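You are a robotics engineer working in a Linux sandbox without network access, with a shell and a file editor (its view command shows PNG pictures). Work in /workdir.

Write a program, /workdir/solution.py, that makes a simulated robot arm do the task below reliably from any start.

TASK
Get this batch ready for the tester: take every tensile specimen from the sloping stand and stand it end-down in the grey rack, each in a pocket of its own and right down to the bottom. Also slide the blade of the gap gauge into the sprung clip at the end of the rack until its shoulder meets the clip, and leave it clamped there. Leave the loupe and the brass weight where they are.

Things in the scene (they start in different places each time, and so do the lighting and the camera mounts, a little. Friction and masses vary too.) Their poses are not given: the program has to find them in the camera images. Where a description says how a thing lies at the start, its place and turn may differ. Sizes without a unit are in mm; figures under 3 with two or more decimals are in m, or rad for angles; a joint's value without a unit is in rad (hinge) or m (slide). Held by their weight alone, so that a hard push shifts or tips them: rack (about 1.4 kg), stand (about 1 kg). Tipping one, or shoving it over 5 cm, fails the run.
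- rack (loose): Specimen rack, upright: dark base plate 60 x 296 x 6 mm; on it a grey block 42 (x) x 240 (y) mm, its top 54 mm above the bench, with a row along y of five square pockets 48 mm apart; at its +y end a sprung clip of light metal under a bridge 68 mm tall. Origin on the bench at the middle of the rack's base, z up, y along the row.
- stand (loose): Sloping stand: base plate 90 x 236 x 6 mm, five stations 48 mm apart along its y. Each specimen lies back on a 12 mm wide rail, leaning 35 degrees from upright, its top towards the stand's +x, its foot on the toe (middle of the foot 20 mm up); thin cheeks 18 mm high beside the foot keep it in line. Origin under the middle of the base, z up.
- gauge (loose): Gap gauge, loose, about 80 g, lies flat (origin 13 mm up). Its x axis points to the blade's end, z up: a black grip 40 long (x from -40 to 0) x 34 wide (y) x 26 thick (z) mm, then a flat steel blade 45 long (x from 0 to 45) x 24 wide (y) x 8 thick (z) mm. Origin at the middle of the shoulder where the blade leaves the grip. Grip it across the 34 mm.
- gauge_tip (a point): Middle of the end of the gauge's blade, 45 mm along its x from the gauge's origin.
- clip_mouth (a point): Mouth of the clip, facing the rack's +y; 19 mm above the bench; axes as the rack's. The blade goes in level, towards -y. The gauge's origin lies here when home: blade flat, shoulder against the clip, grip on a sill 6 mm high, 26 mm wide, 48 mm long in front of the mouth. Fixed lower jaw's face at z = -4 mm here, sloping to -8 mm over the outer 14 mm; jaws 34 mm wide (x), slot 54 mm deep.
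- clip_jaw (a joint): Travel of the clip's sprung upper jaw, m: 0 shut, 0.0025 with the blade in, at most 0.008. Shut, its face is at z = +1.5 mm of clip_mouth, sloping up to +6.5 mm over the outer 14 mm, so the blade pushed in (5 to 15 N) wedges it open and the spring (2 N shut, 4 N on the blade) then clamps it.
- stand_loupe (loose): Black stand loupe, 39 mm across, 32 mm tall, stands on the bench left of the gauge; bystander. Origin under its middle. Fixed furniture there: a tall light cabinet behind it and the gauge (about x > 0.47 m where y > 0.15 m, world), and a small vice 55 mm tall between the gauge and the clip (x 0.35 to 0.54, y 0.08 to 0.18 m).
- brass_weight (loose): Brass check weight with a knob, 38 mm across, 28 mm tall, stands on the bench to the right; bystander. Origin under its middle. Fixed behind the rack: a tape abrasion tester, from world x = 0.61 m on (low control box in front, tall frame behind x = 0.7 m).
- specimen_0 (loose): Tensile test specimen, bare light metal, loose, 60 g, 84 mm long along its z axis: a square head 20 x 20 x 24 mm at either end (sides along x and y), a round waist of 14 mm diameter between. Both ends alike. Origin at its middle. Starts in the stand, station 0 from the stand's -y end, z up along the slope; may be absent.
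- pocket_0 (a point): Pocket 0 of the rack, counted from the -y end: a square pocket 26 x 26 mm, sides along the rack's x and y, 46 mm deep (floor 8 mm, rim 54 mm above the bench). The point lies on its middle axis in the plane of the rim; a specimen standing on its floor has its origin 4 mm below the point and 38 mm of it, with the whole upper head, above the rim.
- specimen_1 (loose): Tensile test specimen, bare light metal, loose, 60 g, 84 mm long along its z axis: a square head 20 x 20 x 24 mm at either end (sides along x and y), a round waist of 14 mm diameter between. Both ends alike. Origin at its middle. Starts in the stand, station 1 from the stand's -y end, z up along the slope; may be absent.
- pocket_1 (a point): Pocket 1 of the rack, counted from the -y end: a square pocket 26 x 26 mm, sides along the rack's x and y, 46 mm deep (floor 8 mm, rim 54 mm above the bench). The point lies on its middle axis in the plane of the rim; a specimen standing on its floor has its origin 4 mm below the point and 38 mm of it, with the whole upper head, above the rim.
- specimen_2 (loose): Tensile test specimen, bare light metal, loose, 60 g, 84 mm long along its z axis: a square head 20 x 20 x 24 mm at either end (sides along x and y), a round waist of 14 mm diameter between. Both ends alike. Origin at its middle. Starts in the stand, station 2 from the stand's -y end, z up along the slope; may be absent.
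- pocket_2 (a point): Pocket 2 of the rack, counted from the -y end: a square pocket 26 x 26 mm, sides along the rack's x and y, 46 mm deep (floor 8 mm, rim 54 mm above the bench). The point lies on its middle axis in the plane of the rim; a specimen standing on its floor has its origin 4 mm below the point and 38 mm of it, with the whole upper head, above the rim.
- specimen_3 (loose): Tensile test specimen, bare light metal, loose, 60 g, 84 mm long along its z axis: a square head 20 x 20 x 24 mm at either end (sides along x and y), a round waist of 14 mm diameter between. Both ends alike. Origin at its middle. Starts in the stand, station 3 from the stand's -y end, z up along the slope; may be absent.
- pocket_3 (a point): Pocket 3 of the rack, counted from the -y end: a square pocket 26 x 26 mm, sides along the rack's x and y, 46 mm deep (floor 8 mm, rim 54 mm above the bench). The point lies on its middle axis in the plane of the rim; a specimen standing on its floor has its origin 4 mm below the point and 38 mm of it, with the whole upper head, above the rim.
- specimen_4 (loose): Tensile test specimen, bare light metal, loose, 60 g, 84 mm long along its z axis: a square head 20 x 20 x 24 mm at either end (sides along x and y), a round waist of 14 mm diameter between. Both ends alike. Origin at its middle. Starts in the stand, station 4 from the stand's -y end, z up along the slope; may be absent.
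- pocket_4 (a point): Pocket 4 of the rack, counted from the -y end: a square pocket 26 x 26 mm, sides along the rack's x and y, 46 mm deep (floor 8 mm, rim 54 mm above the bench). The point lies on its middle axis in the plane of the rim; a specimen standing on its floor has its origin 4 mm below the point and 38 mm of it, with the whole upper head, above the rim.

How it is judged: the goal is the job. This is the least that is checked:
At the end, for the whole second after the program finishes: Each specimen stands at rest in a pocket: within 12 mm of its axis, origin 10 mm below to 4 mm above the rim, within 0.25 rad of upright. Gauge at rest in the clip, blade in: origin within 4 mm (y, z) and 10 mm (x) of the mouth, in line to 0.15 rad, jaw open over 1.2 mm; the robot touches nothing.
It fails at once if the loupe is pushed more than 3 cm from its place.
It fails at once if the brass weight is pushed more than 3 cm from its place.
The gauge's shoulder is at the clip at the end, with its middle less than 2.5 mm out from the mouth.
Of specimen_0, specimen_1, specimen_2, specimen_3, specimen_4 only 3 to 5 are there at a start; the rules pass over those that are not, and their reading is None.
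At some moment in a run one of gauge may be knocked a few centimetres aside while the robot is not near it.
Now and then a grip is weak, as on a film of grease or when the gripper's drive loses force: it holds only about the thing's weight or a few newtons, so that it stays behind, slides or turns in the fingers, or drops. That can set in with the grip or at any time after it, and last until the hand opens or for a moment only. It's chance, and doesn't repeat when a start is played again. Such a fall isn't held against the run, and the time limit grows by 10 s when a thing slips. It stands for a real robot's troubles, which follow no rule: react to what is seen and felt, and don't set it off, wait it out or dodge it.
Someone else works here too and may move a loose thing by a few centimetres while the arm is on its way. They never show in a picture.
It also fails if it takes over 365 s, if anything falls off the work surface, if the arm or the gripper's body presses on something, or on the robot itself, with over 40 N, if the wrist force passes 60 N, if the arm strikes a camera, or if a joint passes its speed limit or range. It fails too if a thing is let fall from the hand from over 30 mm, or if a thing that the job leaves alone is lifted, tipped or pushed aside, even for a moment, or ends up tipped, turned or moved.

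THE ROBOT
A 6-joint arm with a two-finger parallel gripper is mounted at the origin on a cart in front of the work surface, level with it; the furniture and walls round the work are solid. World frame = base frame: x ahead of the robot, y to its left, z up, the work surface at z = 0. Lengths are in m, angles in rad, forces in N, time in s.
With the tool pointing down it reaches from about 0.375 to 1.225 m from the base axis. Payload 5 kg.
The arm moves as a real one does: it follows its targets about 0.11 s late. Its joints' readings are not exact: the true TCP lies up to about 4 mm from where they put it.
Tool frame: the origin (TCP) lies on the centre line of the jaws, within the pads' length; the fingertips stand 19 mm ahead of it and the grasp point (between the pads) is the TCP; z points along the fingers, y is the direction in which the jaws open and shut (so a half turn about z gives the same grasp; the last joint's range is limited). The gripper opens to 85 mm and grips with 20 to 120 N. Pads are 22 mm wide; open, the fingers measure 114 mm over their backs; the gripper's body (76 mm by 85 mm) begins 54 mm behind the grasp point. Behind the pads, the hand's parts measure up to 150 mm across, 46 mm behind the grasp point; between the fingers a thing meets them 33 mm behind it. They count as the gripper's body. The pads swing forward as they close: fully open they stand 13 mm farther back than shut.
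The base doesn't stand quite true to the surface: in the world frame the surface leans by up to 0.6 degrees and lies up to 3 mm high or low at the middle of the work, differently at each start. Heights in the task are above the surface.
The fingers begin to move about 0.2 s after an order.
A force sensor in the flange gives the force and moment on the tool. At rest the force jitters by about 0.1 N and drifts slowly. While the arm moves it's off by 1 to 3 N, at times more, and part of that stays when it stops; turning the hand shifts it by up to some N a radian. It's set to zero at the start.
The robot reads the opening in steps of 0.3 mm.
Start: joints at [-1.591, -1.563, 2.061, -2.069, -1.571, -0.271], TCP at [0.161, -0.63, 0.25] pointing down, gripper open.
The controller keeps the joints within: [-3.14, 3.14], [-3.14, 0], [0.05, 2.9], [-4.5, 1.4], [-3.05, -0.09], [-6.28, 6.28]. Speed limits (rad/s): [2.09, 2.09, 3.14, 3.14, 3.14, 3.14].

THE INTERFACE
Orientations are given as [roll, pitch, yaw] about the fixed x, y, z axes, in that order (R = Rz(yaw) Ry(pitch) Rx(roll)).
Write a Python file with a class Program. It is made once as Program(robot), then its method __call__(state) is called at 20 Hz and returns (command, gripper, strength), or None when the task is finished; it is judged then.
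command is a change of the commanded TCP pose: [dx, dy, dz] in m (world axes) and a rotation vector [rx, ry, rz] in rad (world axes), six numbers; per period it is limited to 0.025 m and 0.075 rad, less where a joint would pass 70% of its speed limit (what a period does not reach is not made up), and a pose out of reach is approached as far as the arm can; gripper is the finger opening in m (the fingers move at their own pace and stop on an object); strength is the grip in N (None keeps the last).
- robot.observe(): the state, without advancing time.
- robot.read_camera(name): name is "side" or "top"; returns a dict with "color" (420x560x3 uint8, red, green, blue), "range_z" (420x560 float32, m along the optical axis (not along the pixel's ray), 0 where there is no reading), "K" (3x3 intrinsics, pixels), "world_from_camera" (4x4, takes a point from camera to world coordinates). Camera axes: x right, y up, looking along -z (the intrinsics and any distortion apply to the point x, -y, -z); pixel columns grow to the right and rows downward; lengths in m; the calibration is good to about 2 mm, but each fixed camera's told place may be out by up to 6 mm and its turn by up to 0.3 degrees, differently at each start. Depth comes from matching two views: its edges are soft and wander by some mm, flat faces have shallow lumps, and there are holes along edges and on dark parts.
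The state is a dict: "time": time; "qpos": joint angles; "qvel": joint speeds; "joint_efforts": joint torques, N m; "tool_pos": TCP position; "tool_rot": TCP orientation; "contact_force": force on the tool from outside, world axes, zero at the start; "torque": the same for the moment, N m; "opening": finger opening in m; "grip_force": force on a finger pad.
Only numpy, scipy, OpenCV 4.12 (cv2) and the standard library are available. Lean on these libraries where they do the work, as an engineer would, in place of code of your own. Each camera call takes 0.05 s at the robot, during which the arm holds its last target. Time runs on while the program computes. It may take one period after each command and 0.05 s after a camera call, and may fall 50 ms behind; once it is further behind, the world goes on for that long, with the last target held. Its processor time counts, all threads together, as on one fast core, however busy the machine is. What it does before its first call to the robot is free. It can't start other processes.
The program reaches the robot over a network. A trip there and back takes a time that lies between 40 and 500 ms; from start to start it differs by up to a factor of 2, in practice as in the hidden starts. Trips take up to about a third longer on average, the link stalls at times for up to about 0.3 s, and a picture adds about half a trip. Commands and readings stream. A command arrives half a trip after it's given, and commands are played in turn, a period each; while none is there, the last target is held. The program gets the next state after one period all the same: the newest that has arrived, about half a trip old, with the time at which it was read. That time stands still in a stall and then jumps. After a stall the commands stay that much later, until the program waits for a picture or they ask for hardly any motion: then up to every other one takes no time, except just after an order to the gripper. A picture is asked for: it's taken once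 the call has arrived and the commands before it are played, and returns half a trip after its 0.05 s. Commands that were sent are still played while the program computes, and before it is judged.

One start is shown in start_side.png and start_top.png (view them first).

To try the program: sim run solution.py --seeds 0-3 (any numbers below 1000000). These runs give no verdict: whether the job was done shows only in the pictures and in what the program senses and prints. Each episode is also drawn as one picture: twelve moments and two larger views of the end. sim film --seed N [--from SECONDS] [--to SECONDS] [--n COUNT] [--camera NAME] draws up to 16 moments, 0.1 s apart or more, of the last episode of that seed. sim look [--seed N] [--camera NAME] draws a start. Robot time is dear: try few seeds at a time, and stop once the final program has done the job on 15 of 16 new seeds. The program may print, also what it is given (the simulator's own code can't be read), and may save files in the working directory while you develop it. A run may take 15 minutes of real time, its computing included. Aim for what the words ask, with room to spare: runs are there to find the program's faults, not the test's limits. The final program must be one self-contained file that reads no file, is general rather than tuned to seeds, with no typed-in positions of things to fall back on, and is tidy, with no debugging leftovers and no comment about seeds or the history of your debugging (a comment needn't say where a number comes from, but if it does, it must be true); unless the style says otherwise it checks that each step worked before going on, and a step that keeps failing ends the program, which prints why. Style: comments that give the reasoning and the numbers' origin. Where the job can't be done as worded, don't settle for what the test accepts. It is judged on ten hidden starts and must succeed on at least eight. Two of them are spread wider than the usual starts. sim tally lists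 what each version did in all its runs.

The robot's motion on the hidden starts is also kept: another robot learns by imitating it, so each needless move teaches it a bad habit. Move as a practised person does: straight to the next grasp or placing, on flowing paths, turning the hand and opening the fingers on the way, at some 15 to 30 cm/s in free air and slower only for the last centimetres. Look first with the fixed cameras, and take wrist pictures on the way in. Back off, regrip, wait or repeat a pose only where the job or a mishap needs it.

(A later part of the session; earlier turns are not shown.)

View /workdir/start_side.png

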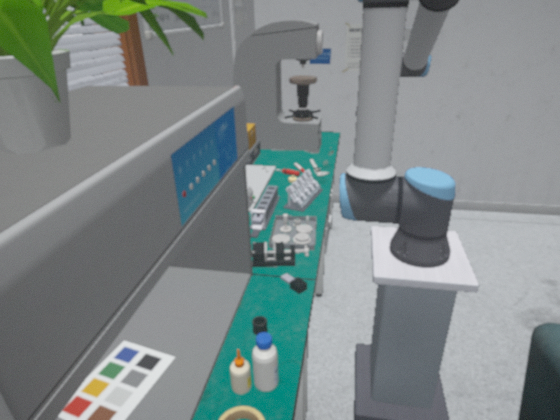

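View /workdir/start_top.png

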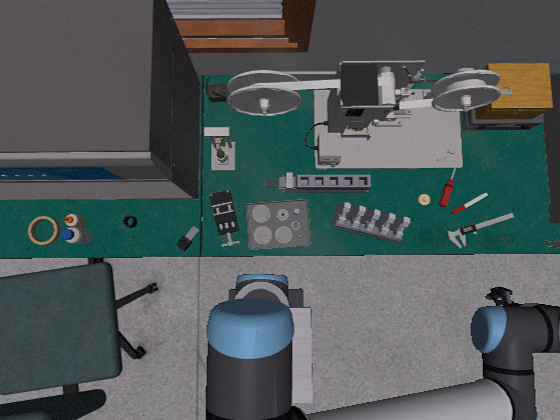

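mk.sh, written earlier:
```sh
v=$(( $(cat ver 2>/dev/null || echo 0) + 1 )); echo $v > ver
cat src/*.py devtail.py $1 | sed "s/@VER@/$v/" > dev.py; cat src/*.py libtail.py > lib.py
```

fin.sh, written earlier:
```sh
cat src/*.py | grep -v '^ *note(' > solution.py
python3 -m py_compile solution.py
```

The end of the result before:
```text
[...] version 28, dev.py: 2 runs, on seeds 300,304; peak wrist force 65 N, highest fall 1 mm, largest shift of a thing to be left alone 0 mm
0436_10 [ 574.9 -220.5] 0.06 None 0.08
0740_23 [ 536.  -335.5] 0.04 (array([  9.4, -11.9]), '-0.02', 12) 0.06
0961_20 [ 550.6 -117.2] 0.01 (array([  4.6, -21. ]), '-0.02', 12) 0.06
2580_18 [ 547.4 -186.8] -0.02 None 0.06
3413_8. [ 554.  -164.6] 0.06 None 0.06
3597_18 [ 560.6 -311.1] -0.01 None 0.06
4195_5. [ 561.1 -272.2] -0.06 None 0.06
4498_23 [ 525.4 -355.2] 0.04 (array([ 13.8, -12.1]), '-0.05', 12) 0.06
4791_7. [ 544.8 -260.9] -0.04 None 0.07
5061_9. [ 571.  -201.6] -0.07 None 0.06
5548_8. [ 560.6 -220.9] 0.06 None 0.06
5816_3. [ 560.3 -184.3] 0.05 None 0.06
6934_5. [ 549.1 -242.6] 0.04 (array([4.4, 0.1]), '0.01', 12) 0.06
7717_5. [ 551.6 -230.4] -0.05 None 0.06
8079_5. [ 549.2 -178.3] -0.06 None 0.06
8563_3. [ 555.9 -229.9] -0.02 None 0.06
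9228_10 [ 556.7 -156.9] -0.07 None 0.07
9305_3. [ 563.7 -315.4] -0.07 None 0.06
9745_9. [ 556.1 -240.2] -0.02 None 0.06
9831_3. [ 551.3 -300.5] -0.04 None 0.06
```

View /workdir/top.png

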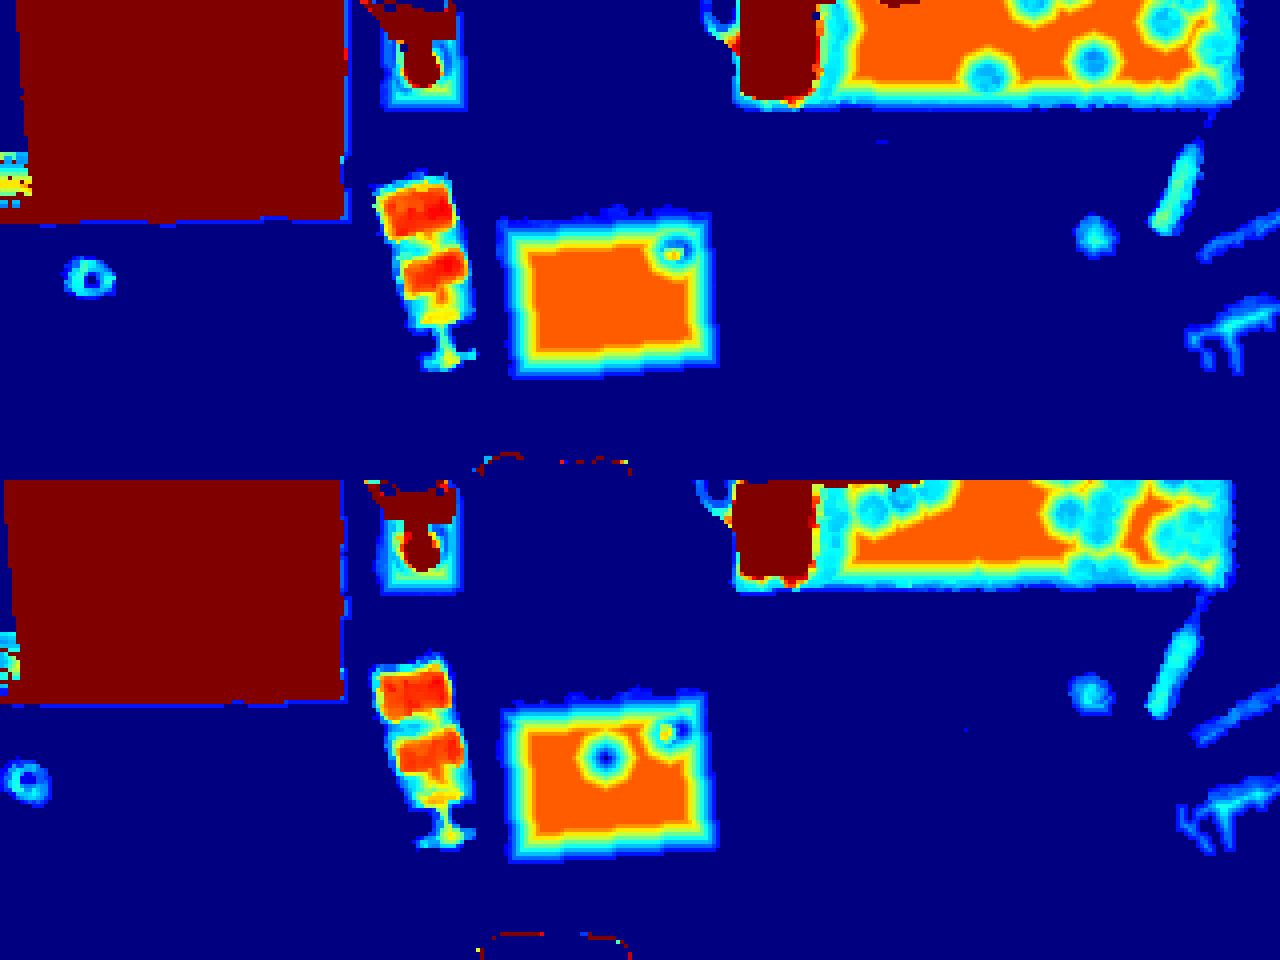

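```bash
cd /workdir && wc -l src/*.py && cat src/a_head.py src/e_scene.py
```

```bash
cd /workdir && sed -n 1,400p src/f_task.py
```

```bash
cd /workdir && sed -n '401,$p' src/f_task.py; cat t18.py; cat ed.py fin.sh mk.sh
```

```text
   90 src/a_head.py
  153 src/b_models.py
  271 src/c_vision.py
  130 src/d_arm.py
  251 src/e_scene.py
  794 src/f_task.py
 1689 total
"""Racks the tensile specimens and clamps the gap gauge in the rack's clip.

A pocket leaves 3 mm of play, less than the error of either camera or of the arm, so nothing is
taken from their told poses alone. Box models of the things and of the hand are fitted to the
colour pictures, to a fraction of a pixel, and the arm's base is placed so that its hand is where
the cameras see it. All poses are 4x4 transforms in the bench frame: the top camera's world,
levelled so that the bench is z = 0.

The arm takes the specimens in turn and then the gauge, and a last look from above checks the whole
job. Each action is a generator of commands. One that goes wrong raises Mishap: the arm draws aside,
the scene is surveyed, and the work goes on from what is seen.

Models are written in mm, everything else is in m, rad, N and s.
"""
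from collections import Counter, deque
from functools import lru_cache
from itertools import product

import cv2
import numpy as np
from scipy.ndimage import convolve1d
from scipy.optimize import minimize
from scipy.spatial.transform import Rotation, Slerp

cv2.setNumThreads(1)  # all threads' time counts, so more of them gain nothing

MM = 1e-3
X, Y, Z = np.eye(3)
inverse = np.linalg.inv
norm = np.linalg.norm


class GiveUp(Exception):
    """A step has kept failing; the message says which."""


class Mishap(Exception):
    """A step went wrong. The hand is open, and the scene needs a fresh look."""

    def __init__(self, reason, lookout=None):
        super().__init__(reason)
        self.lookout = lookout  # where the arm may wait meanwhile, if not in the usual place


# ---------------------------------------------------------------------------------- transforms

def pose(position=(0, 0, 0), turn=(0, 0, 0)):
    """Transform from a position and a rotation vector."""
    T = np.eye(4)
    T[:3, :3] = Rotation.from_rotvec(turn).as_matrix()
    T[:3, 3] = position
    return T


def apply(T, points):
    return np.asarray(points) @ T[:3, :3].T + T[:3, 3]


def moved(T, shift=(0, 0, 0), turn=(0, 0, 0)):
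    """T shifted, and turned about its own origin, both in the outer frame's axes."""
    out = pose(turn=turn) @ T
    out[:3, 3] = T[:3, 3] + shift
    return out


def at_height(T, z):
    return moved(T, (z - T[2, 3]) * Z)


def at_point(T, position):
    return moved(T, position - T[:3, 3])


def turn_between(A, B):
    return Rotation.from_matrix(B[:3, :3] @ A[:3, :3].T).as_rotvec()


def distance(A, B):
    return norm(A[:3, 3] - B[:3, 3])


def yaw_of(T):
    return np.arctan2(T[1, 0], T[0, 0])


FLIP = pose(turn=np.pi * Z)
ROLL = pose(turn=np.pi / 2 * X)
DOWN = pose(turn=np.pi * X)  # tool frame that points down another frame's z, jaws along its y


# --------------------------------------------------------------------------------------- scene

# Misfits of right poses are 0.2 to 0.55 from the top and up to 0.6 from the side, with its clutter.
GOOD_FIT = {"top": .7, "side": .8}
# Fits of things at rest stay within 0.7 mm from the top. From the side they mostly stay within
# 3.5 mm but can wander to 6 mm, which is also the least that a shift of 2 cm showed as.
UNMOVED = {"top": 1.5 * MM, "side": 3.5 * MM}
STRAY_EVIDENCE = 140  # see find_stray(); a fallen thing in full view scores 150 to 400, clutter up to 120


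class Holder:
    """The rack or the stand: where it is, and which of its places hold a specimen."""

    def __init__(self, name, body, places, likely):
        self.name, self.body, self.places = name, body, places
        self.T, self.full = None, set(likely)
        self.finder = Finder(self.shape(), np.arange(-.6, .61, .05))

    def shape(self):
        shape = Shape().add(self.body)
        for i in self.full:
            shape.add(SPECIMEN, self.places[i])
        return shape

    def place(self, i):
        return self.T @ self.places[i]

    def count(self, top, T, places=range(5)):
        """Bring `full` up to date, for those of the places that the picture shows."""
        for i in places:
            # A head may stand 3 mm off its place, so its highest pixels are taken. Measured:
            # within 6 mm with a specimen there, over 25 mm without.
            gap = depth_gap(top, HEAD, T @ self.places[i], 20)
            note("   gap", self.name, i, gap * 1e3)
            if abs(gap) < .013:
                self.full.add(i)
            elif gap > 0:
                self.full.discard(i)

    def locate(self, top, layers, count=True):
        """Find it in a top picture; False if it is not seen well. Its specimens are to be counted
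        only with the hand well away, as a finger can pass for one. For its pose alone, a fifth of it
        in view will mostly do."""
        if self.T is None:
            guesses = self.finder.find(layers)[:1]
        else:  # specimens have come or gone since the first search, so it takes new templates
            finder = Finder(self.shape(), yaw_of(self.T) + np.arange(-.3, .31, .1))
            guesses = [self.T] + finder.find(layers, self.T)[:1]
        if not guesses:
            return False
        T = max((refine(top, self.shape(), T, ON_BENCH, (2, 1)) for T in guesses), key=lambda match: match.gain).T
        before = set(self.full)
        if count:
            self.count(top, T)
        match = refine(top, self.shape(), T, ON_BENCH, (1, 0))
        note("locate", self.name, match.T[:2, 3] * 1e3, yaw_of(match.T), match.misfit, match.visible, self.full)
        if match.misfit > GOOD_FIT["top"] or match.visible < (.6 if count else .2):
            self.full = before
            return False
        self.T = match.T
        return True

    def follow(self, top, least=UNMOVED["top"]):
        """Find it anew with the hand nearby. Returns how far it has been moved, if by at least
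        `least`, else 0; None if it is not seen well."""
        before = self.T
        if not self.locate(top, top.bench_map(), count=False):
            return None
        if distance(self.T, before) < least:
            self.T = before
        return distance(self.T, before)


def in_place(picture, shape, T, leeway=1.):
    """Whether a camera still sees a thing where it is taken to be, as far as it can see it."""
    match = refine(picture, shape, T, picture.across(T), (1.5, 0))
    note("   in_place", (match.T - T)[:3, 3] * 1e3, match.misfit, match.visible)
    excess = max(distance(match.T, T) / UNMOVED[picture.name], match.misfit / GOOD_FIT[picture.name])
    return match.visible < .25 or excess < leeway


def brightness(picture, shape, T):
    drawing = Drawing(picture, shape, T, margin=1)
    return np.average(picture.color[drawing.window].mean(-1), weights=drawing.solid + 1e-9)


def looks_like_gauge(picture, T):
    """The fits allow any shades, so this checks them: a black grip and a bright blade."""
    note("   gauge shades", brightness(picture, GRIP_TOP, T), brightness(picture, BLADE_TOP, T))
    return brightness(picture, BLADE_TOP, T) > 1.8 * brightness(picture, GRIP_TOP, T)


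def drawn_back(top, rack, T, least, most):
    """How far back along its blade from T the gauge lies, between two limits in mm. The rack is
    drawn with it, or else the bright clip would pass for more blade."""
    body, T, backs = rack.shape(), inverse(rack.T) @ T, np.arange(least, most + 1) * MM
    gains = np.array([Match(top, Shape().add(body).add(GAUGE, T @ pose(-back * X)), rack.T).gain for back in backs])
    # The peak is broad and rough; a parabola through it gives 0.6 mm (standard deviation, measured).
    peak = backs[np.argmax(convolve1d(gains, [1, 2, 1], mode="nearest"))]
    near, fine = abs(backs - peak) < 6.5 * MM, peak + np.linspace(-2, 2, 41) * MM
    return fine[np.polyval(np.polyfit(backs[near], gains[near], 2), fine).argmax()]


def gauge_out(top, rack):
    """How far the gauge's shoulder is out from the clip's mouth; None unless the blade is clamped,
    which it is once it is well past the 14 mm of ramp."""
    out = drawn_back(top, rack, rack.T @ HOME, -7, 28)
    gap = depth_gap(top, GRIP_TOP, rack.T @ HOME @ pose(-out * X))
    note("gauge out", out * 1e3, gap * 1e3)
    return out if abs(gap) < .01 and out < .027 else None


def hang(side, tool, held):
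    """How a specimen that was gripped as `held` lies in the hand now, and how much better that
    scores than `held`. The pads leave it free to turn about their normal and to slide. Each such
    pose scores the points of its axis that the depth picture shows, less those it sees through."""
    turns = Rotation.from_rotvec(np.outer(np.radians(np.arange(-50, 51) * 2), Y))
    slides = np.outer(np.arange(-10, 16) * .002, tool[:3, :3].T @ -Z * (1, 0, 1))
    axis = apply(held, np.outer(np.arange(-.040, .041, .004), Z))
    points = np.einsum("tij,pj->tpi", turns.as_matrix(), axis)[:, None] + slides[:, None]
    pixels, depths = side.project(apply(tool, points))
    u, v = np.moveaxis(np.round(pixels).astype(int), -1, 0)
    seen = side.depth[v.clip(0, side.depth.shape[0] - 1), u.clip(0, side.depth.shape[1] - 1)]
    gap = seen - (depths - .01)  # the axis lies about 1 cm under the surface
    counts = (seen > 0) & ((abs(points[..., 0]) > .014) | (points[..., 2] > .02))  # clear of the fingers
    score = cv2.GaussianBlur((counts * ((abs(gap) < .025) * 1. - (gap > .035))).sum(-1), (0, 0), 1.3)
    turn, slide = np.unravel_index(score.argmax(), score.shape)
    note("   hang", score.max(), score[50, 10], (turn - 50) * 2, (slide - 10) * 2)
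    return pose(slides[slide], turns[turn].as_rotvec()) @ held, score.max() - score[50, 10]


class Bench:
    """The bench as a depth picture without the loose things, to tell what has come to lie on it."""
    SOFTNESS = 1.  # of the depth camera's edges, in pixels: fitted

    def __init__(self, top, things):
        self.bare = spread(top.depth, top.depth > 0, 1.5)
        rays = top.points(np.ones(top.depth.shape, bool), np.ones_like(self.bare)) - top.T[:3, 3]
        plane = (-top.T[2, 3] / rays[:, 2]).reshape(self.bare.shape)
        for shape, T in things:
            drawing = Drawing(top, shape, T)
            np.copyto(self.bare[drawing.window], plane[drawing.window], where=grown(drawing.solid > 0, 4))

    def with_things(self, top, things):
        depth = self.bare.copy()
        for shape, T in things:
            drawing = Drawing(top, shape, T)
            part = depth[drawing.window]
            part += drawing.solid * np.minimum(drawing.depth - part, 0)
        return depth

    def find_stray(self, top, things, shape):
        """The pose of a fallen thing whose length is along its z, or None. It may lie anyhow, also
        on others, so its pose is searched for by how much of the depth picture it explains."""
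        expected = self.with_things(top, things)
        known = top.depth > 0

        def unexplained(depth, window):
            error = (top.depth[window] - cv2.GaussianBlur(depth, (0, 0), self.SOFTNESS))[known[window]]
            return np.log1p((error / .007) ** 2).sum()

        def to_pose(p):  # a step of 1 is 1 cm or 0.2 rad
            return pose(p[:3] * .01, .2 * p[3] * Z) @ pose(turn=.2 * p[4] * Y)

        def cost(p):
            drawing = Drawing(top, shape, to_pose(p), margin=3)
            part = expected[drawing.window]
            sunk = max(0, -apply(to_pose(p), shape.corners)[..., 2].min())
            return (unexplained(part + drawing.solid * np.minimum(drawing.depth - part, 0), drawing.window)
                    - unexplained(part, drawing.window) + (sunk / MM) ** 2)

        rise = np.where(known, cv2.GaussianBlur(expected, (0, 0), self.SOFTNESS) - top.depth, 0)
        points = top.points(np.ones_like(known))
        rise *= (in_area(points) & (points[:, 2] < .15) & (points[:, 2] > 0)).reshape(known.shape)
        rise = cv2.GaussianBlur(rise.clip(-.01, .02).astype(np.float32), (0, 0), 1.5)
        count, labels, stats, _ = cv2.connectedComponentsWithStats((rise > .008).astype(np.uint8))
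        best = (-STRAY_EVIDENCE, None)
        for label in 1 + np.argsort(-stats[1:, cv2.CC_STAT_AREA])[:3]:
            blob = top.points((labels == label) & known)
            if len(blob) < 15:
                continue
            crest = np.r_[blob[:, :2].mean(0), np.percentile(blob[:, 2], 70)]
            starts = [np.r_[(crest - (.008 + .034 * np.cos(lean) ** 4) * Z) / .01, yaw / .2, lean / .2]
                      for yaw in np.radians(np.arange(0, 360, 20)) for lean in np.radians([0, 35, 65, 90])]
            for start in sorted(starts, key=cost)[:3]:
                simplex = start + np.r_[np.zeros((1, 5)), np.diag([1, 1, .6, 1, 1])]
                fit = minimize(cost, start, method="Nelder-Mead",
                               options=dict(initial_simplex=simplex, xatol=.05, fatol=.5, maxfev=250))
                note("   stray", len(blob), fit.fun, fit.x[:3] * 10, np.degrees(fit.x[3:] * .2), fit.nfev)
                if fit.fun < best[0]:
                    best = fit.fun, to_pose(fit.x)
        if best[1] is None:
            return None
        # Colour is sharper than depth, unless clutter leads it astray.
        match = refine(top, shape, best[1], ON_BENCH, (1, 0))
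        note("   stray colour", (match.T - best[1])[:3, 3] * 1e3, turn_between(best[1], match.T)[2], match.misfit)
        near = distance(match.T, best[1]) < 5 * MM and norm(turn_between(match.T, best[1])) < .2
        return match.T if near else best[1]


class Heights:
    """Heights of all that a top picture shows in front of the robot, to keep the hand clear of.
    Things that are to be gripped or moved, as (shape, pose), can be left out."""
    ORIGIN, SIZE = np.array([.2, -.8]), (200, 360)

    def __init__(self, top, left_out, furniture=None):
        depth = cv2.medianBlur(spread(top.depth, top.depth > 0, 1.5), 3)
        keep = np.ones(depth.shape, bool)
        for shape, T in left_out:
            drawing = Drawing(top, shape, T)
            keep[drawing.window] &= ~grown(drawing.solid > 0, 2)
        points = top.points(keep, depth)
        on_bench = (points[:, 2] > -.01) & ((points[:, 2] < .15) | (points[:, 0] > .48))  # the rest is floor, or arm
        points, grey = points[on_bench], not_green(top.color[keep][on_bench]) > .5
        self.map, covered = np.zeros(self.SIZE, np.float32), np.zeros(self.SIZE, np.uint8)
        np.maximum.at(self.map, self.cells(points), np.where(points[:, 2] > .007, points[:, 2], 0))  # less is noise
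        self.map = cv2.morphologyEx(self.map, cv2.MORPH_CLOSE, np.ones((2, 2)))
        if furniture:
            self.map = np.maximum(self.map, furniture.map)
            return
        # This is the furniture itself. A piece is solid up to about the hull of its parts: a finger
        # met the flat tray some 20 mm up, 1 cm in from its edge. So whatever hides the green mat is
        # taken to rise at that slope, as far as the 5 cm of the tray's tallest part.
        covered[self.cells(points[grey])] = 1
        covered = cv2.morphologyEx(covered, cv2.MORPH_OPEN, np.ones((3, 3)))  # without specks and seams
        inside = cv2.distanceTransform(covered, cv2.DIST_L2, 3) * CELL
        self.map = np.maximum(self.map, covered * np.minimum(.004 + 1.4 * inside, .05))

    def cells(self, points):
        return tuple(np.round((points[:, :2] - self.ORIGIN) / CELL).astype(int).clip(0, np.subtract(self.SIZE, 1)).T)

    def hits(self, points):
        """How many of the points are in things."""
        return int((points[:, 2] - MM < self.map[self.cells(points)]).sum())

    def clear(self, tool, opening, fingers=True):
        """Whether the hand is free of things in this pose, and the arm can take it up."""
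        points = hand_outline(opening)
        points = apply(tool, points if fingers else points[points[:, 2] < -.045])
        return norm(apply(tool, WRIST)[:2]) > .39 and not self.hits(points)

    def free_spot(self, near):
        """The nearest place where a specimen can lie along y with room for the hand."""
        free = cv2.dilate(self.map, np.ones((20, 36))) < .012
        spots = self.ORIGIN + CELL * np.argwhere(free)
        spots = spots[(spots[:, 0] > .39) & (spots[:, 0] < .57) & (abs(spots[:, 1]) < .55) & (norm(spots, axis=1) > .5)]
        if not len(spots):
            raise GiveUp("there is no room on the bench to put anything down")
        return spots[norm(spots - near, axis=1).argmin()]
```

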